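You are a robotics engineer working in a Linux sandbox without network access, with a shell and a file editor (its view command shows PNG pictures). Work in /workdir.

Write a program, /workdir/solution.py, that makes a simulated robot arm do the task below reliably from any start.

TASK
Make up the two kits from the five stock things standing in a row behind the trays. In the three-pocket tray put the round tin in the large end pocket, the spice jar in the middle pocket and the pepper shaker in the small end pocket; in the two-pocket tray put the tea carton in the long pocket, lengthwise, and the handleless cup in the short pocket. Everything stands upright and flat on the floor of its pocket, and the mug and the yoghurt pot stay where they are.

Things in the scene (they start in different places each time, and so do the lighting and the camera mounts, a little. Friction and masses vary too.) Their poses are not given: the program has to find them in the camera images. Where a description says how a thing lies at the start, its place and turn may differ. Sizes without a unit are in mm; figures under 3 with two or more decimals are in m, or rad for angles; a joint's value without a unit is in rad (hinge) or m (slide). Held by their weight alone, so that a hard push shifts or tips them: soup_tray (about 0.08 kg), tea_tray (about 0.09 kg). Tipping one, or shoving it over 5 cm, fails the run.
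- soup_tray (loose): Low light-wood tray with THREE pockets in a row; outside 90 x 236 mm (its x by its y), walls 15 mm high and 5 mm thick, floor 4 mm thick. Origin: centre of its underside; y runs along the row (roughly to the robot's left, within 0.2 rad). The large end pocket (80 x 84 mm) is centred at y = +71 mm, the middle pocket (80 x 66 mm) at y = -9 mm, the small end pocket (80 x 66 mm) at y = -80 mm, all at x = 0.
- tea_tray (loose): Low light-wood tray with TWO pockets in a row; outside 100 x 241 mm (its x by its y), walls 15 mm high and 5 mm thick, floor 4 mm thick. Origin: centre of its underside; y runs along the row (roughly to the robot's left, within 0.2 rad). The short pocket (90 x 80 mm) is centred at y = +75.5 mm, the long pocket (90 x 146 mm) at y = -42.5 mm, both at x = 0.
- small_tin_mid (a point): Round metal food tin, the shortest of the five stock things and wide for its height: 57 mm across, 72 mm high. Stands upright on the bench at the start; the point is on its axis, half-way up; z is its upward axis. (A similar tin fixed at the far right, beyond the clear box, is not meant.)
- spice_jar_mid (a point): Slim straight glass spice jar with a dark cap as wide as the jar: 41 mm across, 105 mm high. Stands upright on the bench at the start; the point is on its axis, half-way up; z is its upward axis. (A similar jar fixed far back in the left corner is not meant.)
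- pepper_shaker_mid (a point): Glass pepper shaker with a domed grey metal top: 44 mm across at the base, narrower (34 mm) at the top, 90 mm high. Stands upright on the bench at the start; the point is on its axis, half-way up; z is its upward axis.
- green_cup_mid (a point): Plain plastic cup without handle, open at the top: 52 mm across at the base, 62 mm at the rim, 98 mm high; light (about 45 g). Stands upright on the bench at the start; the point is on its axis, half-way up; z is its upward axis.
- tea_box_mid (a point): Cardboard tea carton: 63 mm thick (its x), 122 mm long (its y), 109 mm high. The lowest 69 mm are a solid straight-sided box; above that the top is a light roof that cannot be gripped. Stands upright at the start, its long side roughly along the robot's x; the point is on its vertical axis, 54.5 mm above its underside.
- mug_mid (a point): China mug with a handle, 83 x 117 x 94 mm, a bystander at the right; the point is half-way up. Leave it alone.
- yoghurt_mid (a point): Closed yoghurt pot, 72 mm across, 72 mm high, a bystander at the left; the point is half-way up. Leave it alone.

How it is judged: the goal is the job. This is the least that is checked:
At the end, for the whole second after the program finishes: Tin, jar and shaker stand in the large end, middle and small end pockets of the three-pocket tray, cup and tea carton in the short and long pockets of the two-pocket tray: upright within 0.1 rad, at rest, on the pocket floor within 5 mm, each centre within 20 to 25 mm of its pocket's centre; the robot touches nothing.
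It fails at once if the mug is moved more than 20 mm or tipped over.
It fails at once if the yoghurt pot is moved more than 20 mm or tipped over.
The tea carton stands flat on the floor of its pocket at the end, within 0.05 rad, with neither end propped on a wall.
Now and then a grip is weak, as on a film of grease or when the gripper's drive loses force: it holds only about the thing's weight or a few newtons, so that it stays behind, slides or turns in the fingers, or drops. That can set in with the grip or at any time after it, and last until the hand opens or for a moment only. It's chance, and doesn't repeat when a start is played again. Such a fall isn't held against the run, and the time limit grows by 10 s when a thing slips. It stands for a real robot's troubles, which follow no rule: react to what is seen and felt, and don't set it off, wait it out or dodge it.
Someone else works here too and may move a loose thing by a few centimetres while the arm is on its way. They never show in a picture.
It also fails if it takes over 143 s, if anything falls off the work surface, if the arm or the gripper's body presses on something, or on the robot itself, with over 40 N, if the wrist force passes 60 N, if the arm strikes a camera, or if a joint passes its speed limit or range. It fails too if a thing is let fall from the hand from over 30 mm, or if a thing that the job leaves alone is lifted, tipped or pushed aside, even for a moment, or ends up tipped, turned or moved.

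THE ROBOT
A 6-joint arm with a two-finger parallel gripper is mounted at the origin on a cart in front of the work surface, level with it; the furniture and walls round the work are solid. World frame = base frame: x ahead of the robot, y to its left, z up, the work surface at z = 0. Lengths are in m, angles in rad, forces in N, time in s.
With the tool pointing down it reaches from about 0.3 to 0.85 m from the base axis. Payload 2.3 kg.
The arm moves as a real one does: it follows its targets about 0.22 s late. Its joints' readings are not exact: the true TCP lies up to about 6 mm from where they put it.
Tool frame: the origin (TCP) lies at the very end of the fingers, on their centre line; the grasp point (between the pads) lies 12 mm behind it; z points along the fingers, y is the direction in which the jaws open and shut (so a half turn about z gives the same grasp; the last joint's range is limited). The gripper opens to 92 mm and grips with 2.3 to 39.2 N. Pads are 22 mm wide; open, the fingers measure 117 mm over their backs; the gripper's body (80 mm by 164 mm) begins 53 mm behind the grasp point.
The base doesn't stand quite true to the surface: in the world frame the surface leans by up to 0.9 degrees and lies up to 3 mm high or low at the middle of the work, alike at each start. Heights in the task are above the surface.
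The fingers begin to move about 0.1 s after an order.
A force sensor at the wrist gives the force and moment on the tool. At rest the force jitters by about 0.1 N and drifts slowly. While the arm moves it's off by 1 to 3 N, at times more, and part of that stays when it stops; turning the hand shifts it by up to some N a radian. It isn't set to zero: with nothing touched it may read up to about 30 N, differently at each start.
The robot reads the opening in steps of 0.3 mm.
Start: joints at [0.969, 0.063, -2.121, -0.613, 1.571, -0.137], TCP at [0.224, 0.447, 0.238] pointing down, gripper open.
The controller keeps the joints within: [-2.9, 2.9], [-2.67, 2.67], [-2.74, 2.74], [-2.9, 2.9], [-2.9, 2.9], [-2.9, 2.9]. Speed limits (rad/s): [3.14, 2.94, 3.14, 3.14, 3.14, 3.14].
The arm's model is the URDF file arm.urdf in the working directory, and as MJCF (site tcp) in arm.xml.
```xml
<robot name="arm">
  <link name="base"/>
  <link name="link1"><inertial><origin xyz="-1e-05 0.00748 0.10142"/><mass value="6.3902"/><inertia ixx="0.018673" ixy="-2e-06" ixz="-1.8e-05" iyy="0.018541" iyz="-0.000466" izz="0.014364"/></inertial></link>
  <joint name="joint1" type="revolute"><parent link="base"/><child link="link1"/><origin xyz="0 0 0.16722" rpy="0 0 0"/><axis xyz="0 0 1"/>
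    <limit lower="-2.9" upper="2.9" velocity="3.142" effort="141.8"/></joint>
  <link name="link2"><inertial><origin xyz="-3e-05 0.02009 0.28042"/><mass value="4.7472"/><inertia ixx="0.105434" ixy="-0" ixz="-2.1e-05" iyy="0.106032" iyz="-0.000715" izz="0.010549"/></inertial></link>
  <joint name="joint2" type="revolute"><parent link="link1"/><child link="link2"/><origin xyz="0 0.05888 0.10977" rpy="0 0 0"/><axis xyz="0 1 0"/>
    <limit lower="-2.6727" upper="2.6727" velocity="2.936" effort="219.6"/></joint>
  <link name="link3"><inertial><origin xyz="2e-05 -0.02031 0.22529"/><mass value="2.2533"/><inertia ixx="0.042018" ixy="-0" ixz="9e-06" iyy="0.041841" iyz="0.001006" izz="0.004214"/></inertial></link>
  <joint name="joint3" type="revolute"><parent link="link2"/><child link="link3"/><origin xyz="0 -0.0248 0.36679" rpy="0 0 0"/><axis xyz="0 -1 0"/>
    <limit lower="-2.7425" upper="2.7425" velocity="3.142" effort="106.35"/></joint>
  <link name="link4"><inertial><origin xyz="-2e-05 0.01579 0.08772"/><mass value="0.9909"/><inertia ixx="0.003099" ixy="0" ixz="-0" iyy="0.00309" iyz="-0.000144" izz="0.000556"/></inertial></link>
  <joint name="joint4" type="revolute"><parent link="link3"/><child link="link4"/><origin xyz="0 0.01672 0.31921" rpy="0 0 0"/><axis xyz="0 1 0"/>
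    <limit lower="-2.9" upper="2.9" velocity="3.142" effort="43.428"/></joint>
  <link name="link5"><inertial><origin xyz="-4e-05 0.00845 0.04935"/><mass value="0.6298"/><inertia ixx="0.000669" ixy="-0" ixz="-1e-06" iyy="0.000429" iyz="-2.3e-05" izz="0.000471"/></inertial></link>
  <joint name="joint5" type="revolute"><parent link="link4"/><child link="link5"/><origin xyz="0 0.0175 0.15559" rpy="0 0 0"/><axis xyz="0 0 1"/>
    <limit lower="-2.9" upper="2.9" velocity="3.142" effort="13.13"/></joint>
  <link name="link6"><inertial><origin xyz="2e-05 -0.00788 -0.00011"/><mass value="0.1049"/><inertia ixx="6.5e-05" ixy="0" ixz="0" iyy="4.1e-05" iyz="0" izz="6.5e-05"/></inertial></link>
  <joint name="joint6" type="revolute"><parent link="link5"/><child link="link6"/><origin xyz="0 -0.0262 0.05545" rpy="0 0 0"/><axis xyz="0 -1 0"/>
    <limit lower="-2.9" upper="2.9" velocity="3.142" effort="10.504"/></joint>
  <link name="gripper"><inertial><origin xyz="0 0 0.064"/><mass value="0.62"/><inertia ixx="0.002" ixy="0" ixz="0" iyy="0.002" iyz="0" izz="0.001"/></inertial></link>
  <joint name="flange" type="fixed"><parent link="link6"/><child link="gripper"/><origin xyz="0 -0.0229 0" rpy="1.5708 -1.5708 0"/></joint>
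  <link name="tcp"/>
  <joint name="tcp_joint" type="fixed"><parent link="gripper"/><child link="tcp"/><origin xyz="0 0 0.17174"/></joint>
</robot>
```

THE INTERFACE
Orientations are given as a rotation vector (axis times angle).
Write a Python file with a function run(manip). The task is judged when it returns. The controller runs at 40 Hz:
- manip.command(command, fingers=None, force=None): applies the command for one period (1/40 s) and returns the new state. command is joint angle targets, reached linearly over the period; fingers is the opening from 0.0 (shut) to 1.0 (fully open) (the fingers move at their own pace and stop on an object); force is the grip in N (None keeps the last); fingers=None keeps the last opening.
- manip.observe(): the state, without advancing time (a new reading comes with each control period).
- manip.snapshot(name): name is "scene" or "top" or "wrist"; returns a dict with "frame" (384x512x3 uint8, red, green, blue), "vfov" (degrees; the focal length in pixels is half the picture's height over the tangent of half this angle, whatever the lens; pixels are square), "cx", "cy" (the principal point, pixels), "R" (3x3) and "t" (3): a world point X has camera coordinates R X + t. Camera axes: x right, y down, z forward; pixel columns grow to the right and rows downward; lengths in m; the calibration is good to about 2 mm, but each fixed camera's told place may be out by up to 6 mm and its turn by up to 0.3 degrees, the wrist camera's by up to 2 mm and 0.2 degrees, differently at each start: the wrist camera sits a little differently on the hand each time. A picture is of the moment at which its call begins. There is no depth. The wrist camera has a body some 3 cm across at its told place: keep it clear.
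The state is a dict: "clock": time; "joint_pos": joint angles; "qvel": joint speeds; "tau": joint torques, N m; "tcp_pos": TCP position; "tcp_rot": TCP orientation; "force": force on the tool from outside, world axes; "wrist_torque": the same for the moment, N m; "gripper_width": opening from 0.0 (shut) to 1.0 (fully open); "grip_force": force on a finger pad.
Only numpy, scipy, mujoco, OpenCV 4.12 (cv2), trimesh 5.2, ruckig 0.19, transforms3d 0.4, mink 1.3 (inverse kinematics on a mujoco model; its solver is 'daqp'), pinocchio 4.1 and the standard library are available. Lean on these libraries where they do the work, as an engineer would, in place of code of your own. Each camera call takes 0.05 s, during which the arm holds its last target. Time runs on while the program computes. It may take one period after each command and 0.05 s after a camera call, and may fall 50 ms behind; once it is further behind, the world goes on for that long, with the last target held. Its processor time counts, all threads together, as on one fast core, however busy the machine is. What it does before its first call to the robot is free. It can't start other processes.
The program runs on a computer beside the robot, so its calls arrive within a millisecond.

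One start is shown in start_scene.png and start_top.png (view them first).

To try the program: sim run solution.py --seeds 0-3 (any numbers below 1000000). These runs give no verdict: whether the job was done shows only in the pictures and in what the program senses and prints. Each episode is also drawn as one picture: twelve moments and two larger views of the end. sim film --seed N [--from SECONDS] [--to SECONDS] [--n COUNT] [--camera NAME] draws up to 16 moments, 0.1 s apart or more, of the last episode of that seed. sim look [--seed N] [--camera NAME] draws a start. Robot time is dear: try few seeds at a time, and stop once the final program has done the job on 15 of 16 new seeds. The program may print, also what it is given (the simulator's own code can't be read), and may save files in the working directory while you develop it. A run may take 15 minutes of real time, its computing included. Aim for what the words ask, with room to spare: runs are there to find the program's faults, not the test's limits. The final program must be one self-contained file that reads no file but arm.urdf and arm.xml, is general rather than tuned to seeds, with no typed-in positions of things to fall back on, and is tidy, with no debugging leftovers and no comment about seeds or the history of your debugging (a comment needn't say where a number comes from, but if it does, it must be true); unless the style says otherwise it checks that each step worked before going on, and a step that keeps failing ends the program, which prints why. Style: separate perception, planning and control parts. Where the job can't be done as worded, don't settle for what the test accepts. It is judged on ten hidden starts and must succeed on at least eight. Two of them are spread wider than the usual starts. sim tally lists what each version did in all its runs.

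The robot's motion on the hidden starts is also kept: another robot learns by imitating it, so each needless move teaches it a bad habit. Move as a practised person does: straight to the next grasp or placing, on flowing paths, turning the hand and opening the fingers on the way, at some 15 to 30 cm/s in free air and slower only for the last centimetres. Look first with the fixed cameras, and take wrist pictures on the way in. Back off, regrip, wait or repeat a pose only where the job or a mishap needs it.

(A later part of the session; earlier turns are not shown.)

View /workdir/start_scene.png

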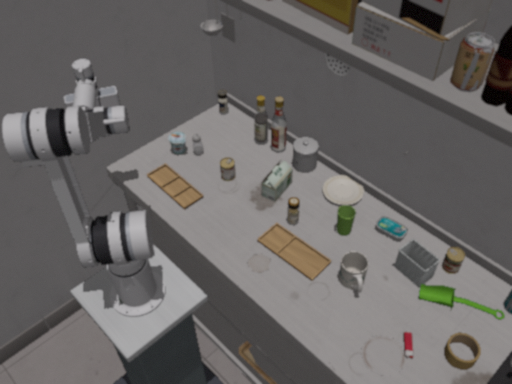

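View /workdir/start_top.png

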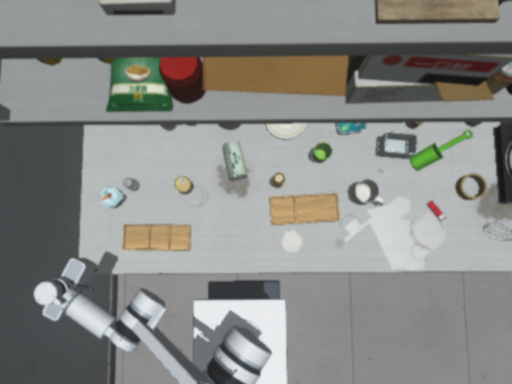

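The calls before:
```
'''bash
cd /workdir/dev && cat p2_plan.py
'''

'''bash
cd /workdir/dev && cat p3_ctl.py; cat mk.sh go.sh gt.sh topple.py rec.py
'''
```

```text
# =============================================================================================
# Planning
# =============================================================================================
# A hand pose is [x, y, z, yaw, tilt]: the TCP, the heading of the camera's side of the hand,
# and the hand's lean towards that side.

@dataclass(frozen=True)
class Item:
    """Where a stock thing belongs and how it is gripped."""
    tray: str
    pocket: float         # y of the pocket's centre in the tray
    width: float          # between the pads
    grips: tuple          # heights of the pads' middle over its underside, the best first


KIT = {
    "tin": Item("soup tray", 71 * MM, 57 * MM, (52 * MM, 62 * MM)),
    "jar": Item("soup tray", -9 * MM, 41 * MM, (66 * MM, 76 * MM)),
    "shaker": Item("soup tray", -80 * MM, 38 * MM, (54 * MM, 66 * MM)),
    "cup": Item("tea tray", 75.5 * MM, 59 * MM, (68 * MM, 78 * MM)),
    "carton": Item("tea tray", -42.5 * MM, 63 * MM, (65 * MM,)),
}

# Keep-out zones of the work cell, as x0, x1, y0, y1, corner radius and height in mm.
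FIXTURES = [
    (-200, 900, -900, 900, 0, 0),       # bench and cart
    (860, 900, -900, 900, 0, 700),      # back wall
    (720, 860, -900, 600, 0, 30),       # low clutter along it
    (755, 860, -17, 83, 48, 115),       # canister
    (770, 860, 143, 207, 30, 160),      # bottles and their necks
    (758, 860, 227, 281, 25, 160),
    (786, 860, 158, 192, 16, 240),
    (768, 860, 237, 271, 16, 215),
    (775, 860, 480, 530, 24, 115),      # left corner
    (640, 860, -900, -490, 0, 105),     # right corner
]
FOREARM = grid([0.07, 0.12, 0.17, 0.21, 0.25], [-0.06, -0.02, 0.02, 0.06], [-0.055])
WRIST_RANGE = 2.45
ALL_YAWS = np.arange(-np.pi, np.pi, np.pi / 15)
TOO_CROWDED = 8.0
MUG_REACH = 76 * MM                     # its handle may point anywhere
SIDE_ROOM, RELEASE_ROOM = 13 * MM, 8 * MM
CRUISE_EMPTY, CRUISE_LOADED = 128 * MM, 44 * MM

# Limits of speed, acceleration and jerk.
ACROSS, UP_DOWN, LADEN_UP_DOWN = (0.27, 0.7, 3.0), (0.18, 0.7, 3.5), (0.16, 0.5, 2.5)
LEANING, CORRECTION, BRAKING = (0.17, 0.4, 2.0), (0.2, 1.0, 7.0), (0.5, 2.0, 16.0)
TOUCH_SPEED, TOUCH_ABOVE = 0.012, 2.5 * MM


def hand_rotation(poses):
    poses = np.asarray(poses)
    return Rotation.from_euler("ZY", poses[..., 3:5]).as_matrix() * [1, -1, -1]


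def hand_points(*openings):
    """Points on the fingers, the gripper's body, the camera and the wrist, in the tool frame."""
    parts = [grid([-0.012, 0, 0.012], [side * opening / 2, side * (opening / 2 + 0.013)], [0, -0.035])
             for opening in openings for side in (-1, 1)]
    parts += [grid([-0.04, 0.04], span(0.082, 0.0164), [-0.065]), grid([-0.02, 0, 0.02], span(0.082, 0.0273), [-0.065]),
              grid([-0.04, 0.04], span(0.082, 0.041), [-0.115]), circle(17, -134, 8) + [0.073, 0.015, 0],
              circle(17, -166, 4) + [0.073, 0.015, 0], circle(40, -175, 8)]
    return np.vstack(parts)


def placed(points, poses):
    """Tool-frame points in the world, for each hand pose, and with them the underside of the forearm."""
    rot = hand_rotation(poses)
    wrist = poses[:, :3] - 0.221 * rot[:, :, 2]
    across = unit(np.cross(UP, wrist))
    axes = np.stack([unit(np.cross(across, rot[:, :, 2])), across, np.tile(UP, (len(poses), 1))], axis=1)
    return np.concatenate([points @ rot.transpose(0, 2, 1) + poses[:, None, :3], FOREARM @ axes + wrist[:, None]], axis=1)


class Prism(NamedTuple):
    """An upright solid to keep clear of."""
    outline: tuple
    top: float
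    room: float               # the clearance wanted
    solid: bool = True        # False where something only might be

    def clearance(self, points):
        return np.maximum(gap(self.outline, points), 1.3 * (points[..., 2] - self.top)).min(-1)


def obstacles(world, target=None, carried=None):
    """Everything the hand must keep clear of; it may come closer to its target than to the rest."""
    prisms = [Prism((np.array([x0 + x1, y0 + y1]) * MM / 2, np.eye(2), (np.array([x1 - x0, y1 - y0]) / 2 - r) * MM, r * MM),
                    BENCH + top * MM, 14 * MM if top else 6 * MM) for x0, x1, y0, y1, r, top in FIXTURES]
    for thing in world.others(carried):
        outline, top = footprint(thing), thing.hull()[:, 2].max()
        if thing.dividers:
            prisms += [Prism(wall, top, 6 * MM) for wall in walls(thing)]
        elif thing is not target or thing.upright:
            prisms.append(Prism(outline, top, 7 * MM if thing is target else 16 * MM, solid=thing is not target))
        if thing.name == "mug":
            prisms.append(Prism((*outline[:3], MUG_REACH), top - 10 * MM, 4 * MM, solid=False))
    return prisms


def nearby(prisms, points):
    """The prisms that come near a cloud of points."""
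    low, high = points.reshape(-1, 3).min(0), points.reshape(-1, 3).max(0)
    middle, radius = (low + high) / 2, np.linalg.norm((high - low)[:2]) / 2
    return [prism for prism in prisms if prism.top + prism.room > low[2] and gap(prism.outline, middle) < radius + prism.room]


def crowding(points, prisms):
    """For each set of points, a cost that grows as it comes closer to anything than is wanted; infinite on a hit."""
    cost = np.zeros(len(points))
    for prism in nearby(prisms, points):
        clear = prism.clearance(points)
        cost += (np.maximum(prism.room - np.maximum(clear, -10 * MM), 0) / (8 * MM)) ** 2
        if prism.solid:
            cost += np.select([clear < -2 * MM, clear < 2 * MM], [np.inf, 3.0])
    return cost


class Kinematics:
    """Joint angles for hand poses."""

    def __init__(self):
        self.model = mujoco.MjModel.from_xml_path("arm.xml")
        self.arm = mink.Configuration(self.model)
        self.task = mink.FrameTask("tcp", "site", position_cost=1.0, orientation_cost=0.3, lm_damping=0.01)
        self.limits = [mink.ConfigurationLimit(self.model, min_distance_from_limits=0.015)]

    def solve(self, pose, start, rounds=4):
        """Joint angles near the given ones, and whether they reach the pose."""
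        self.arm.update(start)
        self.task.set_target(mink.SE3.from_rotation_and_translation(mink.SO3.from_matrix(hand_rotation(pose)), pose[:3]))
        for _ in range(rounds):
            step = mink.solve_ik(self.arm, [self.task], 1.0, "daqp", damping=1e-6, limits=self.limits)
            self.arm.integrate_inplace(step / max(1, 2 * np.abs(step).max()), 1.0)
            if np.abs(self.task.compute_error(self.arm)).max() < 5e-5:
                return self.arm.q.copy(), True
        return self.arm.q.copy(), False

    def reaches(self, pose):
        """Whether the arm can take the pose with its elbow up and its wrist well inside its range."""
        heading = heading_of(pose)
        q, reached = self.solve(pose, np.array([heading, 0.4, -2.1, -0.9, np.pi / 2, heading - pose[3]]), rounds=14)
        return reached and abs(q[5]) < WRIST_RANGE + 0.15 and 0.5 < q[4] < np.pi - 0.5

    def can_go(self, start, goal):
        """Whether the arm reaches the goal and, if the hand leans, the poses on the way there."""
        leaning = max(abs(start[4]), abs(goal[4])) > 0.3
        way = np.linspace(start, goal, 6)[1:] + [0, 0, CRUISE_LOADED, 0, 0] if leaning else []
        return all(self.reaches(pose) for pose in (goal, *way))


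@dataclass
class Hold:
    """A thing's pose in the tool frame."""
    pos: np.ndarray
    rot: np.ndarray

    @classmethod
    def of(cls, thing, tcp, rot):
        return cls((thing.pos - tcp) @ rot, rot.T @ thing.rot)

    @property
    def lean(self):
        """The angle from the hand's axis to the thing's, towards the camera."""
        return np.arctan2(self.rot[0, 2], -self.rot[2, 2])

    def apply(self, thing, tcp, rot):
        thing.pos, thing.rot = tcp + rot @ self.pos, rot @ self.rot

    def points(self, thing):
        return np.vstack([thing.shape.hull, thing.shape.edge_at[::4]]) @ self.rot.T + self.pos


def pocket_of(world, thing):
    item = KIT[thing.name]
    return world.things[item.tray].to_world(np.array([0, item.pocket, TRAY_FLOOR]))


def heading_of(direction):
    return np.arctan2(direction[1], direction[0])


def half_turn(angle):
    """The smallest turn that equals an angle but for half turns."""
    return (angle + np.pi / 2) % np.pi - np.pi / 2


def within_wrist(yaws, place):
    """The yaws as the last joint can take them over a place, leaving out those it cannot."""
    heading = heading_of(place)
    turns = (np.asarray(yaws) - heading + np.pi) % (2 * np.pi) - np.pi
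    return heading + turns[np.abs(turns) < WRIST_RANGE]


@dataclass
class Grasp:
    """A way to grip a thing, kept relative to it so that it follows when the thing is seen better."""
    point: np.ndarray         # the pads' middle, in the thing's frame
    yaw: float
    tilt: float
    opening: float
    cost: float

    def pose(self, thing):
        yaw = self.yaw
        if (along := grip_heading(thing)) is not None:
            yaw += half_turn(along - yaw)
        down = -np.array([np.cos(yaw) * np.sin(self.tilt), np.sin(yaw) * np.sin(self.tilt), np.cos(self.tilt)])
        return np.array([*(thing.to_world(self.point) + PAD * down), yaw, self.tilt])


def grip_heading(thing):
    """The heading along which the pads must lie; None if any will do."""
    if not thing.is_round:
        return heading_of(np.cross(UP, thing.rot[:, 0]))
    return None if thing.upright else heading_of(thing.rot[:, 2])


def grasps_of(thing):
    item, along = KIT[thing.name], grip_heading(thing)
    yaws = within_wrist(ALL_YAWS if along is None else [along, along + np.pi], thing.pos)
    rooms = [(SIDE_ROOM, 0), (RELEASE_ROOM, 0.5), (5 * MM, 1.5)]
    if thing.lean > 0.7:
        # Gripped aslant, a lying thing can be stood up by leaning the hand the other way.
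        tilts = [(tilt, 0) for tilt in span(0.9, 0.15)]
        points = [(UP * (thing.shape.height * share) + rise * thing.rot[2], 100 * rise + 4 * abs(share - 0.55))
                  for share in (0.45, 0.55, 0.7) for rise in (2 * MM, 6 * MM)]
    else:
        tilts = [(tilt, 6 * abs(tilt)) for tilt in ((0, -0.25, 0.25) if thing.is_round else (0,))]
        points = [(np.array([0, shift, height]), 0.4 * rank + 40 * abs(shift)) for rank, height in enumerate(item.grips)
                  for shift in ((0,) if thing.is_round else span(0.024, 0.012))]
    return [Grasp(point, yaw, tilt, item.width + 2 * room, a + b + c)
            for yaw in yaws for point, a in points for tilt, b in tilts for room, c in rooms]


@dataclass
class Setting:
    """A way to put the held thing down: in its pocket or, for a better grip, on a spot of the bench."""
    spot: np.ndarray | None = None
    lying: bool = False
    yaw: float = 0.0
    cost: float = 0.0

    def place(self, world, thing):
        return pocket_of(world, thing) if self.spot is None else np.array([*self.spot[:2], BENCH])

    def pose(self, world, thing, hold):
        pose = np.array([0, 0, 0, self.yaw, -hold.lean])
        if self.lying:
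            pose[4] += np.sign(hold.lean) * np.pi / 2
            hull = (thing.shape.hull @ hold.rot.T + hold.pos) @ hand_rotation(pose).T
            pose[:3] = self.place(world, thing) - [*hull[:, :2].mean(0), hull[:, 2].min()]
            return pose
        if self.spot is None and not thing.is_round:
            row = heading_of(world.things[KIT[thing.name].tray].rot[:, 1])
            pose[3] += half_turn(row - heading_of(hand_rotation(pose) @ hold.rot[:, 1]))
        pose[:3] = self.place(world, thing) - hand_rotation(pose) @ hold.pos
        return pose


def free_spots(world, thing, room, count=8):
    """Some spots of the bench near a thing, with a given room all round."""
    spots = grid(np.arange(0.34, 0.66, 0.03), np.arange(-0.42, 0.44, 0.03))
    clear = np.min([gap(footprint(other), spots) for other in world.others(thing)], axis=0)
    spots = spots[(clear > room) & (np.hypot(*spots.T[:2]) > 0.4)]
    return spots[np.argsort(np.linalg.norm(spots - thing.middle, axis=1))[:4 * count:4]]


def backing(poses, start):
    """A cost for arriving with the camera's side of the hand trailing, where it sees the goal last."""
    way = poses[:, :2] - start[:2]
    ahead = (way[:, 0] * np.cos(poses[:, 3]) + way[:, 1] * np.sin(poses[:, 3])) / (np.linalg.norm(way, axis=1) + 0.05)
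    return 1.5 * np.maximum(-ahead - 0.35, 0)


def choose_setting(world, kinematics, thing, hold, start, kind):
    """The best reachable yaw for a kind of setting, or None."""
    place, tray = kind.place(world, thing), world.things[KIT[thing.name].tray]
    yaws = ALL_YAWS if thing.is_round or kind.spot is not None else heading_of(tray.rot[:, 1]) + np.array([0, np.pi])
    settings = [replace(kind, yaw=yaw) for yaw in within_wrist(yaws, place)]
    poses = np.array([setting.pose(world, thing, hold) for setting in settings])
    hand, prisms = hand_points(KIT[thing.name].width + 2 * RELEASE_ROOM), obstacles(world, carried=thing)
    costs = crowding(placed(hand, poses), prisms) + 0.5 * np.abs(poses[:, 3] - start[3]) + backing(poses, start)
    if kind.spot is None:
        # The camera should look along the tray rather than off its end.
        costs += 12 * np.maximum(np.c_[np.cos(poses[:, 3]), np.sin(poses[:, 3])] @ (place - tray.pos)[:2], 0)
    if kind.lying:
        # Next time the hand must have room to lean over the thing's top.
        aslant = poses * [1, 1, 1, 1, 0] + [0, 0, 8 * MM, 0, 0.75 * np.sign(hold.lean)]
        costs += crowding(placed(hand, aslant), prisms)
    return next((replace(settings[k], cost=kind.cost + costs[k]) for k in np.argsort(costs)
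                 if costs[k] < TOO_CROWDED and kinematics.can_go(start, poses[k])), None)


def choose_destination(world, kinematics, thing, hold, start):
    """The pocket if the hand can stand the thing there as it holds it, else the bench; None if neither."""
    kinds = [Setting()]
    if abs(hold.lean) > 0.1:
        kinds += [Setting(spot, cost=5) for spot in free_spots(world, thing, np.abs(thing.shape.hull[:, :2]).max() + 22 * MM)]
    if thing.lean > 0.7:
        kinds += [Setting(spot, lying=True, cost=14) for spot in free_spots(world, thing, 80 * MM)]
    return next(filter(None, (choose_setting(world, kinematics, thing, hold, start, kind) for kind in kinds)), None)


def choose_grasp(world, kinematics, thing, start):
    """The grasp that leaves most room, at the thing and where it goes, for the least turning; None if there is none."""
    grasps, prisms = grasps_of(thing), obstacles(world, target=thing)
    poses = np.array([grasp.pose(thing) for grasp in grasps])
    costs = np.array([grasp.cost for grasp in grasps]) + 0.4 * np.abs(poses[:, 3] - start[3]) + backing(poses, start)
    for opening in {grasp.opening for grasp in grasps}:
        these = np.array([grasp.opening == opening for grasp in grasps])
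        costs[these] += crowding(placed(hand_points(opening), poses[these]), prisms)
    if not thing.upright:
        behind_tips = ((poses[:, None, :3] - thing.hull()) @ hand_rotation(poses))[..., 2].max(1)
        costs += np.where(behind_tips > 64 * MM, np.inf, 400 * np.maximum(behind_tips - 58 * MM, 0))
        # The hand's lean is best shared between taking the thing up and standing it down.
        axis = hand_rotation(poses).transpose(0, 2, 1) @ thing.rot[:, 2]
        costs += 2 * np.arctan2(axis[:, 0], -axis[:, 2]) ** 2 + 2 * poses[:, 4] ** 2
    best_cost, best, tried = np.inf, None, set()
    for k in np.argsort(costs):
        if costs[k] >= best_cost or len(tried) >= (3 if best_cost < TOO_CROWDED else 8):
            break
        if (attitude := tuple(poses[k, 3:])) not in tried and kinematics.can_go(start, poses[k]):
            tried.add(attitude)
            hold = Hold.of(thing, poses[k, :3], hand_rotation(poses[k]))
            setting = choose_destination(world, kinematics, thing, hold, poses[k])
            if setting and costs[k] + setting.cost < best_cost and not (thing.upright and setting.spot is not None):
                best_cost, best = costs[k] + setting.cost, grasps[k]
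    LOG('grasp', thing.name, best, best_cost)
    return best


def is_in_pocket(world, thing):
    """Whether a thing stands upright within the walls of its own pocket."""
    tray = world.things[KIT[thing.name].tray]
    off = (thing.pos - pocket_of(world, thing)) @ tray.rot
    askew = 0 if thing.is_round else abs(thing.rot[:, 0] @ tray.rot[:, 1])
    return thing.upright and np.hypot(*off[:2]) < 19 * MM and askew < 0.2


def choose_order(world, names, start):
    """The order of work with the shortest ways, the most room to grip and the least in the way."""
    things = {name: world.things[name] for name in names}
    at = {name: thing.pos[:2] for name, thing in things.items()}
    to = {name: pocket_of(world, thing)[:2] for name, thing in things.items()}

    def in_way(name, place):
        line = np.linspace(at[name], to[name], 20)
        return 0.12 * (np.linalg.norm(line - place, axis=1).min() < 0.065)

    def crowds(name, other):
        outline = footprint(things[other])
        return 4 * max(0.075 - gap(outline, at[name]), 0) * things[other].shape.height / things[name].shape.height

    before = {(a, b): in_way(a, at[b]) + crowds(a, b) + in_way(b, to[a]) for a, b in itertools.permutations(names, 2)}

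    def cost(order):
        stops = [start[:2]] + [to[name] for name in order]
        return (sum(np.linalg.norm(at[name] - stop) for name, stop in zip(order, stops))
                + sum(before[pair] for pair in itertools.combinations(order, 2)))

    return list(min(itertools.permutations(names), key=cost))


def stroke(start, goal, limits, end_speed=0.0):
    """A jerk-limited move along one axis from (place, speed, acceleration): one such row a period."""
    order, path = ruckig.InputParameter(1), ruckig.Trajectory(1)
    order.current_position, order.current_velocity, order.current_acceleration = ([value] for value in start)
    order.max_velocity, order.max_acceleration, order.max_jerk = ([value] for value in limits)
    order.target_velocity = [end_speed]
    if goal is None:
        order.control_interface = ruckig.ControlInterface.Velocity
    else:
        order.target_position = [goal]
    ruckig.Ruckig(1).calculate(order, path)
    return np.array([path.at_time(DT * (i + 1)) for i in range(int(path.duration / DT) + 1)])[:, :, 0]


def padded(rows, count):
    """The rows made to a given number, by repeating the last."""
    return rows[np.minimum(np.arange(count), len(rows) - 1)]


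def extent(change):
    """The size of changes of pose, turns counted as the way they swing the hand's edge."""
    return np.linalg.norm(change * [1, 1, 0, 0.07, 0.07], axis=-1)


def sweep(start, goal, limits, via=None):
    """Hand poses from rest to rest along a line, or along a curve drawn towards a point."""
    u = np.linspace(0, 1, 60)[:, None]
    curve = start + u * (goal - start)
    if via is not None:
        curve[:, :2] += 2 * u * (1 - u) * (via - (start[:2] + goal[:2]) / 2)
    way = np.r_[0, np.cumsum(np.linalg.norm(np.diff(curve, axis=0) * [1, 1, 0, 0.15, 0.3], axis=1) + 1e-9)]
    along = stroke((0, 0, 0), way[-1], limits)[:, 0]
    return np.column_stack([np.interp(along, way, column) for column in curve.T])


class Move:
    """A flowing path of hand poses: up, across and down overlap as far as the surroundings allow."""

    def __init__(self, start, goal, points, prisms, cruise, laden=False, lead=0.0):
        self.start, self.goal, self.points, self.cruise = start, goal, points, cruise
        self.limits, self.end_speed = (LADEN_UP_DOWN, -TOUCH_SPEED) if laden else (UP_DOWN, 0.0)
        self.index, self.climb, self.descending = 0, np.array([[start[2], 0, 0]]), False
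        self.across = LEANING if max(abs(start[4]), abs(goal[4])) > 0.3 else ACROSS
        level = sweep(start, goal, self.across)
        need = self.heights_needed(level, prisms)
        if laden and need.max() > cruise + 0.03:
            level, need = self.way_round(level, need, prisms)
        rise = self.rise(need)
        wait = next(n for n in itertools.count(round(lead / DT)) if (padded(rise, n + len(need))[n:, 0] >= need - 1e-6).all())
        self.lay(np.vstack([np.tile(start, (wait, 1)), level]), np.r_[np.full(wait, -np.inf), need], rise)

    def way_round(self, level, need, prisms):
        """A low curve round what stands in the way, if that is better than lifting the load over it."""
        a, b = self.start[:2], self.goal[:2]
        aside = unit(b - a)[::-1] * [1, -1]
        best = len(level) * DT + 12 * need.max(), level, need
        for along, bulge in itertools.product((0.2, 0.5, 0.8), (-0.08, 0.08, -0.16, 0.16)):
            level = sweep(self.start, self.goal, self.across, a + along * (b - a) + bulge * aside)
            if np.hypot(level[:, 0], level[:, 1]).min() >= min(0.37, np.hypot(*a), np.hypot(*b)) - MM and level[:, 0].min() > 0.31:
                need = self.heights_needed(level, prisms)
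                best = min(best, (len(level) * DT + 12 * need.max() + abs(bulge), level, need), key=lambda way: way[0])
        return best[1:]

    def heights_needed(self, level, prisms, arched=True):
        """The least height of the TCP at each pose of a level path."""
        ends = [(end[2], extent(level - end)) for end in (self.start, self.goal)]
        lowest = min(self.start[2], self.goal[2])
        arch = np.minimum(self.cruise, np.min([z + 0.4 * np.sqrt(way) for z, way in ends], axis=0))
        need = arch if arched else np.full(len(level), lowest)
        points = placed(self.points, level[::2] * [1, 1, 0, 1, 1])
        over = np.full(len(points), -np.inf)
        for outline, top, room, _ in nearby(prisms, points + UP * need[::2, None, None]):
            clash = np.where(gap(outline, points) < room, top + min(room, 15 * MM) - points[..., 2], -np.inf)
            over = np.maximum(over, np.minimum(clash.max(1), 0.26))
        over = np.repeat(over, 2)
        need = np.maximum(need, np.maximum(over, np.r_[over[1:], over[-1]])[:len(level)])
        # In a tight spot the hand goes straight up or down.
        return np.minimum(need, np.min([z + 50 * way for z, way in ends], axis=0))

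    def rise(self, need, limits=None):
        now = self.climb[self.index]
        return stroke(now, max(need.max() + 15 * MM, self.goal[2], now[0] if now[1] >= 0 else -np.inf), limits or self.limits)

    def lay(self, level, need, rise):
        """Start coming down as early as the heights needed allow."""
        rise = np.vstack([self.climb[self.index], padded(rise, max(len(rise), len(need)))])
        need = np.minimum(padded(np.r_[-np.inf, need, self.goal[2]], len(rise)), rise[:, 0])

        def heights(k):
            return np.vstack([rise[:k + 1], stroke(rise[k], self.goal[2], self.limits, self.end_speed)])

        k = bisect.bisect(range(len(rise) - 1), 0, key=lambda k: (padded(heights(k), len(need))[:, 0] >= need - 0.5 * MM).all())
        climb = heights(k)
        count = max(len(climb), len(level) + 1)
        self.level = padded(np.vstack([self.start, level]), count)
        self.climb, self.index = padded(climb, count), 0

    def retarget(self, goal, points, prisms):
        """Bend the rest of the path to a new goal. False if the hand is already too low for that."""
        change, self.goal, self.points = goal - self.goal, goal, points
        rest = min(self.index + 1, len(self.level) - 1)
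        extra, level = sweep(0 * change, change, CORRECTION), self.level[rest:]
        count = max(len(extra), len(level))
        level = padded(level, count) + padded(extra, count)
        level = level[:np.flatnonzero(extent(level - goal) > 1e-6).max(initial=-1) + 2]
        need, limits = self.heights_needed(level, prisms), BRAKING if change[2] > 3 * MM else None
        self.descending |= self.climb[:self.index + 1, 1].min() < -0.03
        if self.descending:
            # Once on its way down, the hand turns back only for what it would really hit.
            at_goal = placed(points, goal[None])
            tight = [prism._replace(room=2 * MM) for prism in prisms if prism.clearance(at_goal[0]) > 2 * MM]
            must = self.heights_needed(level, tight, arched=False)
            planned = padded(self.climb[rest:, 0], len(need))
            need = np.maximum(np.minimum(need, np.minimum(planned, planned + change[2])), must)
            if (must > planned + 2 * MM).any():
                limits = BRAKING
                if (padded(self.rise(need, limits), len(need))[:, 0] < must - 2 * MM).any():
                    return False
        here = self.pose
        self.lay(level, need, self.rise(need, limits))
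        self.level[0] = here
        return True

    def pose_at(self, index):
        index = min(index, len(self.level) - 1)
        x, y, _, yaw, tilt = self.level[index]
        return np.array([x, y, self.climb[index, 0], yaw, tilt])

    @property
    def pose(self):
        return self.pose_at(self.index)

    @property
    def left(self):
        """Periods to go."""
        return len(self.level) - 1 - self.index

    def periods_until_below(self, z):
        """Periods until the path comes down so far that it could only just stop at a height."""
        above = np.flatnonzero(self.climb[:, 0] + 0.16 * np.minimum(self.climb[:, 1], 0) > z)
        return (above[-1] if len(above) else self.climb[:, 0].argmax()) - self.index

    def advance(self, periods=1):
        self.index = min(self.index + periods, len(self.level) - 1)

    def stopping(self):
        """Hand poses that bring the path to rest quickly."""
        before, now, after = (self.pose_at(max(self.index + i, 0)) for i in (-1, 0, 1))
        scales = [1, 1, 1, 5, 5]
        axes = [stroke(state, None, np.multiply(BRAKING, scale))[:, 0]
                for *state, scale in zip(now, (now - before) / DT, 0 * now, scales)]
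        return np.column_stack([padded(axis, max(map(len, axes))) for axis in axes])
```

```text
# =============================================================================================
# Control
# =============================================================================================

GRIP_FORCE, FIRM_FORCE = 14.0, 36.0
JOINT_SPEED = 2.3
MOST_ATTEMPTS = 8
BUMP_FORCE, TOUCH_FORCE = 9.0, 2.0


class Mishap(Exception):
    """A step did not work, but may if it is tried again."""

    def __init__(self, reason, thing, undisturbed=False):
        super().__init__(reason)
        self.thing, self.undisturbed = thing, undisturbed


class Arm:
    """The robot, driven by hand poses."""

    def __init__(self, manip, kinematics):
        self.manip, self.kinematics = manip, kinematics
        self.state = manip.observe()
        self.joints = np.array(self.state["joint_pos"])
        self.pose = np.array([*self.tcp, heading_of(self.rot[:, 0]), 0.0])
        self.opening, self.force = FULL_OPENING, GRIP_FORCE
        self.forces = [np.array(self.state["force"])]

    @property
    def tcp(self):
        return np.array(self.state["tcp_pos"])

    @property
    def rot(self):
        return Rotation.from_rotvec(self.state["tcp_rot"]).as_matrix()

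    @property
    def width(self):
        return self.state["gripper_width"] * FULL_OPENING

    @property
    def clock(self):
        return self.state["clock"]

    @property
    def push(self):
        """The force that has come on the hand just now; the sensor's offset and drift drop out."""
        return self.forces[-1] - np.median(self.forces[-12:], axis=0)

    def step(self, pose=None, periods=1):
        """Command a pose that lies some periods of travel ahead, taking longer if a joint would run too fast."""
        before = self.joints
        if pose is not None:
            self.pose, self.joints = pose, self.kinematics.solve(pose, before)[0]
        parts = int(np.abs(self.joints - before).max() / (JOINT_SPEED * DT * periods)) + 1
        for joints in np.linspace(before, self.joints, parts + 1)[1:]:
            self.state = self.manip.command(joints, fingers=min(self.opening / FULL_OPENING, 1.0), force=self.force)
            self.forces = self.forces[-20:] + [np.array(self.state["force"])]

    def wait_until(self, condition, seconds):
        for _ in range(round(seconds / DT)):
            if condition():
                return True
            self.step()
        return condition()

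    def settle(self):
        self.wait_until(lambda: np.linalg.norm(self.tcp - self.pose[:3]) < 3 * MM, 0.5)

    def look(self):
        """A wrist picture; the arm's state stays that of the picture's moment until the next step."""
        self.state = self.manip.observe()
        return wrist_view(self.manip.snapshot("wrist"), self.tcp, self.rot, self.width)


class Job:
    """The sequence of the work, with a check after each step and a remedy for each mishap."""

    def __init__(self, manip, kinematics, things):
        self.kinematics, self.arm, self.world = kinematics, Arm(manip, kinematics), World(things)
        self.hold = self.held_look = self.grip_width = None
        self.last_look = -np.inf
        self.just_set = None

    def look(self):
        view = self.arm.look()
        self.last_look = self.arm.clock
        return view

    def look_due(self, *deadlines, every=0.5):
        """Look at each deadline, given in periods from now, and at intervals shortly before the first."""
        since = self.arm.clock - self.last_look
        if any(-3 <= periods <= 0 for periods in deadlines):
            return since > 0.15
        return since >= every and 8 < deadlines[0] < 55

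    def play(self, move, wants_look=lambda: False):
        """Drive along a move. Yields a wrist view in periods in which one is wanted, else None."""
        periods = 1
        while move.left:
            move.advance()
            if wants_look():
                # The target stands still during a picture: leading by a period evens that out.
                self.arm.step(move.pose_at(move.index + 1), periods=2)
                view, periods = self.look(), 2
                move.advance(2)
                yield view
                if not move.left:
                    self.arm.step(move.pose, periods)
            else:
                self.arm.step(move.pose, periods)
                periods = 1
                yield None

    def stop(self, move):
        for pose in move.stopping():
            self.arm.step(pose, periods=1.25)

    def rise_to(self, z):
        arm = self.arm
        for height in stroke((arm.pose[2], 0, 0), max(arm.pose[2], z), UP_DOWN)[:, 0]:
            arm.step(np.array([*arm.pose[:2], height, *arm.pose[3:]]))
        arm.settle()

    def recoil(self):
        """Take back the travel that the arm has not caught up with, so that it stops pressing."""
        arm = self.arm
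        back = np.array([*(arm.tcp + 3 * MM * unit(arm.push)), *arm.pose[3:]])
        for pose in np.linspace(arm.pose, back, 4)[1:]:
            arm.step(pose)

    def approach(self, thing, grasp):
        """Bring the open fingers round a thing, correcting the path by what the wrist camera sees."""
        arm, world = self.arm, self.world
        planned_at = thing.middle
        checked = thing in world.seen and extent(grasp.pose(thing) - arm.pose) < 30 * MM

        def above():
            return thing.hull()[:, 2].max() + 12 * MM

        def wants_look():
            gate = move.periods_until_below(above())
            if self.just_set:
                return arm.tcp[2] > self.just_set.hull()[:, 2].max() - 10 * MM or gate <= 0
            return self.look_due(move.left - 6) if checked else self.look_due(0 if waiting else gate)

        for _ in range(4):
            waiting = False
            move = Move(arm.pose, grasp.pose(thing), hand_points(arm.opening, grasp.opening),
                        obstacles(world, target=thing), BENCH + CRUISE_EMPTY)
            for view in self.play(move, wants_look):
                if arm.tcp[2] > BENCH + 0.115 or move.periods_until_below(above()) < 10:
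                    arm.opening = grasp.opening
                if np.linalg.norm(arm.push) > BUMP_FORCE and move.index > 12:
                    self.recoil()
                    raise Mishap("the hand met something", thing)
                if view is None:
                    continue
                world.update(view)
                if (last := self.just_set) and last is not thing and (world.misses[last] or not is_in_pocket(world, last)):
                    self.stop(move)
                    raise Mishap(f"the {last.name} does not stand in its pocket", last)
                self.just_set = None
                if checked and extent(grasp.pose(thing) - move.goal) < 5 * MM:
                    continue
                if not checked and np.linalg.norm(thing.middle - planned_at) > 15 * MM:
                    grasp, planned_at = choose_grasp(world, self.kinematics, thing, move.goal), thing.middle
                    if grasp is None:
                        self.stop(move)
                        raise Mishap(f"the {thing.name} has moved to where it cannot be gripped", thing, undisturbed=True)
                goal = grasp.pose(thing)
                # The hand goes down only on a fresh sight of the thing.
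                if not checked and (waiting or move.periods_until_below(above()) < 4):
                    checked, waiting = thing in world.seen, thing not in world.seen
                    goal[2] = above() if waiting else goal[2]
                if not move.retarget(goal, hand_points(arm.opening, grasp.opening), obstacles(world, target=thing)):
                    self.stop(move)
                    break
            else:
                if not waiting:
                    return
                arm.settle()
                world.update(self.look())
                if not (checked := thing in world.seen):
                    world.refuted.append(replace(thing))
                    raise Mishap(f"the {thing.name} is not where it was", thing)
        raise Mishap(f"the {thing.name} keeps moving", thing)

    def grip(self, thing):
        arm, item = self.arm, KIT[thing.name]
        arm.wait_until(lambda: np.linalg.norm(arm.tcp - arm.pose[:3]) < 6 * MM, 0.5)
        arm.opening, arm.force = 0.0, GRIP_FORCE
        arm.wait_until(lambda: arm.state["grip_force"] > 0.6 * GRIP_FORCE or arm.width < item.width - 10 * MM, 0.6)
        LOG('grip', thing.name, arm.width, arm.state["grip_force"], arm.tcp - arm.pose[:3])
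        if abs(arm.width - item.width) > 8 * MM:
            self.world.refuted.append(replace(thing))
            raise Mishap(f"the fingers did not close on the {thing.name}", thing)
        view = self.look()
        thing.take_pose(thing.squeezed(arm.tcp, arm.rot[:, 1]))
        self.world.held, self.grip_width = thing, arm.width
        self.hold, self.held_look = Hold.of(thing, arm.tcp, arm.rot), HeldLook(view, thing)

    def check_hold(self, view):
        """Bring the held thing's pose up to date. Returns how far it has slipped since the last check."""
        arm, thing = self.arm, self.world.held
        self.hold.apply(thing, arm.tcp, arm.rot)
        likeness, seen = self.held_look.locate(view, thing, arm.tcp, arm.rot)
        slip = np.linalg.norm(seen.hull() - thing.hull(), axis=1).max()
        now = Hold.of(seen, arm.tcp, arm.rot)
        LOG('hold', thing.name, likeness, (seen.middle - thing.middle) @ arm.rot, np.arctan2(now.rot[0, 2], -now.rot[2, 2]), arm.width, arm.state["grip_force"], arm.tcp)
        if likeness < 0.3 or slip < 2.5 * MM:
            return 0.0
        thing.take_pose(seen)
        self.hold = now
        return slip

    def let_go(self):
        arm, world, thing = self.arm, self.world, self.world.held
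        self.hold.apply(thing, arm.tcp, arm.rot)
        world.held = self.hold = None
        world.rest(thing)
        arm.opening = KIT[thing.name].width + 2 * RELEASE_ROOM
        if not arm.wait_until(lambda: arm.width > KIT[thing.name].width + 4 * MM, 1.5):
            raise Failure("the fingers do not open")

    def leave(self, move, reason):
        """Give up a grip on a thing that has not left the ground."""
        thing = self.world.held
        self.arm.opening = KIT[thing.name].width + 2 * SIDE_ROOM
        self.world.held = self.hold = None
        self.world.rest(thing)
        self.stop(move)
        raise Mishap(f"the {thing.name} {reason}", thing, undisturbed=True)

    def carry(self, thing):
        """Take the held thing to just above where it is to stand. Returns that setting."""
        arm, world = self.arm, self.world
        setting = choose_destination(world, self.kinematics, thing, self.hold, arm.pose)
        if setting is None:
            raise Failure(f"there is nowhere to stand the {thing.name}")
        resting_at, lifted = thing.hull()[:, 2].min(), thing.hull()[:, 2].min() > BENCH + 20 * MM

        weak_for = 0

        def goal():
            return setting.pose(world, thing, self.hold) + [0, 0, TOUCH_ABOVE, 0, 0]

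        def load():
            return np.vstack([hand_points(self.grip_width), self.hold.points(thing)])

        def wants_look():
            if not lifted:
                return arm.tcp[2] > move.start[2] + 6 * MM
            if arm.force == FIRM_FORCE and arm.clock - self.last_look > 0.2 and move.left > 4:
                return True
            gate = move.periods_until_below(move.goal[2] + 16 * MM)
            return self.look_due(gate, move.left - 13, every=0.45) or (gate > 8 and arm.clock - self.last_look > 0.45)

        for _ in range(4):
            move = Move(arm.pose, goal(), load(), obstacles(world, carried=thing), goal()[2] + CRUISE_LOADED,
                        laden=True, lead=0.0 if lifted else 0.4)
            for view in self.play(move, wants_look):
                if arm.width < self.grip_width - 12 * MM:
                    self.hold.apply(thing, arm.tcp, arm.rot)
                    world.held = self.hold = None
                    self.stop(move)
                    raise Mishap(f"the {thing.name} slipped out of the hand", thing)
                weak_for = weak_for + DT if arm.state["grip_force"] < 0.85 * GRIP_FORCE else 0
                if weak_for:
                    arm.force = FIRM_FORCE
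                if weak_for > 0.06 and not lifted and move.pose[2] < move.start[2] + 12 * MM:
                    self.leave(move, "got only a weak grip")
                if lifted and np.linalg.norm(arm.push) > BUMP_FORCE and arm.tcp[2] > move.start[2] + 8 * MM or (
                        arm.push[2] > BUMP_FORCE and move.left < 30):
                    self.recoil()
                    if move.left < 30 and extent(move.pose - move.goal) < 3 * MM:
                        return setting
                    raise Mishap(f"the {thing.name} met something", thing)
                if view is None:
                    continue
                lifted = True
                if self.check_hold(view):
                    arm.force = FIRM_FORCE
                    if thing.hull()[:, 2].min() < resting_at + 3 * MM and move.periods_until_below(move.goal[2] + 16 * MM) > 0:
                        self.leave(move, "stayed behind")
                world.update(view)
                if not move.retarget(goal(), load(), obstacles(world, carried=thing)):
                    self.stop(move)
                    break
            else:
                return setting
        raise Mishap(f"the place for the {thing.name} keeps moving", thing)

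    def set_down(self, thing, setting):
        """Lower the thing until the floor is felt, see that it stands there, and let go."""
        arm, world = self.arm, self.world
        expected = setting.pose(world, thing, self.hold)[2]
        arm.force = GRIP_FORCE
        while arm.pose[2] > expected - 7 * MM:
            if arm.push[2] > (TOUCH_FORCE if arm.tcp[2] < expected + 3 * MM else 2.5 * TOUCH_FORCE):
                break
            arm.step(arm.pose - [0, 0, TOUCH_SPEED * DT, 0, 0])
        LOG('touch', thing.name, arm.tcp[2] - expected, arm.push)
        arm.step(np.array([*arm.pose[:2], arm.tcp[2], *arm.pose[3:]]))
        if arm.width < self.grip_width - 12 * MM:
            self.hold.apply(thing, arm.tcp, arm.rot)
            world.held = self.hold = None
            raise Mishap(f"the {thing.name} slipped out of the hand", thing)
        view = self.look()
        self.check_hold(view)
        world.update(view)
        straight = setting.lying or thing.lean < 0.15
        if (thing.hull()[:, 2].min() > setting.place(world, thing)[2] + 6 * MM or not straight
                or (setting.spot is None and not is_in_pocket(world, thing.righted()))):
            raise Mishap(f"the {thing.name} does not rest where it should", thing)
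        self.let_go()
        if not setting.lying:
            thing.take_pose(thing.righted())
            world.rest(thing)
        self.just_set = thing if setting.spot is None else None

    def recover(self, mishap):
        """Get clear after a mishap and see how the thing concerned is placed now."""
        arm, world, thing = self.arm, self.world, mishap.thing
        self.just_set = None
        if world.held:
            self.rise_to(arm.pose[2] + 25 * MM)
            view = self.look()
            self.check_hold(view)
            world.update(view)
            return
        arm.opening = max(arm.opening, KIT[thing.name].width + 2 * RELEASE_ROOM)
        arm.settle()
        if mishap.undisturbed or (thing.upright and np.linalg.norm((thing.middle - arm.tcp)[:2]) < 20 * MM):
            world.rest(thing)
            world.update(self.look())
            sure = mishap.undisturbed or world.seen.get(thing, 0) > thing.shape.good - 0.1
            if sure and arm.wait_until(lambda: arm.width > arm.opening - 6 * MM, 0.8):
                return
        self.seek(thing)

    def seek(self, thing):
        """Find a thing anew: from two sides of where it was last, and failing that with the fixed cameras."""
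        arm, world = self.arm, self.world
        for height, radius in ((0.18, 0.15), (0.27, 0.3), (0.18, 0.15)):
            views, nearer = [], np.sign((arm.tcp - thing.middle) @ arm.rot[:, 1]) or 1
            for side in (nearer, -nearer):
                self.hover(thing.middle, height, 0.055 * side)
                views.append(self.look())
            for trial in (views, views[1:]):
                if world.find(trial, thing, thing.middle, radius) and self.comes_to_rest(thing):
                    return
            if radius > 0.2:
                views = [View(arm.manip.snapshot(name)) for name in ("top", "scene")]
                world.find(views, thing, [0.5, 0], 0.62)
        raise Failure(f"the {thing.name} is nowhere to be seen")

    def comes_to_rest(self, thing):
        """Watch a thing that may still be rolling. False if it is lost from sight."""
        for _ in range(30):
            before = thing.middle
            self.world.update(self.look())
            if thing not in self.world.seen or np.linalg.norm((thing.middle - before)[:2]) < 1.5 * MM:
                break
            self.arm.wait_until(lambda: False, 0.15)
        return thing in self.world.seen

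    def hover(self, place, height, aside):
        """Bring the wrist camera over a place and a little to one side, with the hand upright and open."""
        arm = self.arm
        yaw = heading_of(place) + np.clip(arm.pose[3] - heading_of(place), -1.6, 1.6)
        x, y = place[:2] + (about_z(yaw) @ [-0.03, -aside, 0])[:2]
        goal = np.array([np.clip(x, 0.37, 0.65), np.clip(y, -0.5, 0.5), BENCH + height, yaw, 0])
        move = Move(arm.pose, goal, hand_points(arm.opening), obstacles(self.world), BENCH + CRUISE_EMPTY)
        for _ in self.play(move):
            if arm.tcp[2] > BENCH + 0.115:
                arm.opening = FULL_OPENING
        arm.settle()

    def work(self):
        arm, world = self.arm, self.world
        survey(*(View(arm.manip.snapshot(name)) for name in ("top", "scene")), world.things)
        order = [world.things[name] for name in choose_order(world, list(KIT), arm.pose)]
        attempts = dict.fromkeys(order, 0)
        while True:
            pending = [thing for thing in order if world.misses[thing] > 1 or not is_in_pocket(world, thing)]
            try:
                if not pending and not world.held:
                    return self.finish()
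                thing, grasp = (world.held, None) if world.held else self.next_of(pending)
                attempts[thing] += 1
                if attempts[thing] > MOST_ATTEMPTS:
                    raise Failure(f"the {thing.name} could not be put in its pocket")
                LOG('approach', thing.name)
                if not world.held:
                    if grasp is None:
                        raise Mishap(f"the {thing.name} is no longer seen in its pocket", thing)
                    self.approach(thing, grasp)
                    self.grip(thing)
                self.set_down(thing, self.carry(thing))
            except Mishap as mishap:
                print(f"{arm.clock:.1f} s: {mishap}.")
                LOG('MISHAP', mishap.args[0])
                self.recover(mishap)

    def next_of(self, pending):
        """The first thing that can be dealt with now, and its grasp; no grasp if it must be looked for."""
        for thing in pending:
            if is_in_pocket(self.world, thing):
                return thing, None
            if grasp := choose_grasp(self.world, self.kinematics, thing, self.arm.pose):
                return thing, grasp
        raise Failure(f"there is no safe way to take the {pending[0].name} to its pocket")

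    def finish(self):
        """Lift the hand clear and make sure of the result."""
        world = self.world
        self.rise_to(BENCH + 0.16)
        world.update(self.look())
        for name, item in KIT.items():
            LOG('final', name, (world.things[name].pos - pocket_of(world, world.things[name])) @ world.things[item.tray].rot)
        for thing in (world.things[name] for name in KIT):
            if world.misses[thing] or not is_in_pocket(world, thing):
                raise Mishap(f"the {thing.name} does not stand in its pocket", thing)
        print("Both kits are made up.")


def run(manip):
    kinematics, things = Kinematics(), make_things()
    try:
        Job(manip, kinematics, things).work()
    except Failure as failure:
        print(f"Stopped: {failure}.")
cd /workdir/dev; cat p0_head.py p1_per.py p2_plan.py p3_ctl.py > sol.py; cat sol.py rec.py > solrec.py
cd /workdir; sh dev/mk.sh; sim run dev/solrec.py --seeds $1-$2 | python dev/ren.py r v | grep -v drawn | sed 's/peaks (forces.*limit)://; /printed:/d'; cd dev; for i in $(seq $1 $2); do echo == $i; python ev.py r_$i | grep -v "grasp\|approach\| grip " | awk '!($2=="hold" && $4>0.6 && $0 ~ /\[0\. 0\. 0\.\]/)' | awk '{ if ($2=="touch") t=t" "$3":"$4; else if ($2=="final") {$1="";$2="";f=f $0} else print} END {print t; print f}'; done
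cd /workdir; sh dev/mk.sh; (cat dev/sol.py; echo "TOPPLE=$3"; cat dev/topple.py dev/rec.py) > dev/soltop.py; sim run dev/soltop.py --seeds $1-$2 | python dev/ren.py t v | sed 's/peaks (forces.*limit)://; /printed:/d'

# development only: topple things on purpose half-way to the pocket, to exercise the recovery
_carry = Job.carry; _done = set()
def _c(self, thing):
    arm, world = self.arm, self.world
    if thing.name in TOPPLE and thing.name not in _done:
        _done.add(thing.name); rng = np.random.default_rng(int(thing.pos[1] * 1e3) % 1000)
        if TOPPLE[thing.name] == 'bench':
            spots = grid(np.arange(.42,.64,.02),np.arange(-.35,.35,.02)); room = np.min([gap(footprint(o), spots) for o in world.others(thing)], axis=0)
            spots = spots[(room > .06) & (spots[:, 0] > .42) & (spots[:, 0] < .64) & (np.abs(spots[:, 1]) < .35)]
            if not len(spots): return _carry(self, thing)
            spot = spots[np.argmin(np.linalg.norm(spots - thing.pos, axis=1))] + UP * .018; tilt = rng.choice([-.6, .75])
        else:
            tray = world.things[KIT[thing.name].tray]
            spot = pocket_of(world, thing) + tray.rot[:, 0] * rng.uniform(.03, .05) + UP * .022; tilt = 0
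        yaw = heading_of(spot) + rng.choice([-1, 1]) * rng.uniform(.6, 1.8) if tilt else arm.pose[3]
        goal = np.array([0, 0, 0, yaw, tilt]); goal[:3] = spot - hand_rotation(goal) @ self.hold.pos
        move = Move(arm.pose, goal, np.vstack([hand_points(self.grip_width), self.hold.points(thing)]), obstacles(world, carried=thing), arm.pose[2] + .05)
        for _ in self.play(move): pass
        arm.settle(); self.hold.apply(thing, arm.tcp, arm.rot); arm.opening = FULL_OPENING; world.held = self.hold = None
        arm.wait_until(lambda: False, .5)
        raise Mishap('TEST toppled ' + thing.name, thing)
    return _carry(self, thing)
Job.carry = _c

import pickle as _pk, time as _tm, traceback as _tb
_run = run
_EV = []; _CLK = [0.0]
def LOG(*a): _EV.append((_CLK[0],) + tuple(str(x) if isinstance(x, Grasp) else x for x in a))
class _Rec:
    def __init__(s, m): s.m = m; s.log = []; s.shots = []
    def command(s, q, fingers=None, force=None):
        st = s.m.command(q, fingers=fingers, force=force); s.log.append((np.array(q), fingers, force, st)); _CLK[0] = st['clock']; return st
    def observe(s): return s.m.observe()
    def snapshot(s, n):
        st = s.m.observe(); c = s.m.snapshot(n); s.shots.append((n, c, st)); return c
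def run(manip):
    r = _Rec(manip)
    try: _run(r)
    except Exception: print(_tb.format_exc())
    finally:
        name = 'data/tmp_%d.pkl' % _tm.time_ns(); _pk.dump(dict(log=r.log, shots=r.shots, ev=_EV), open(name, 'wb')); print(name)
```

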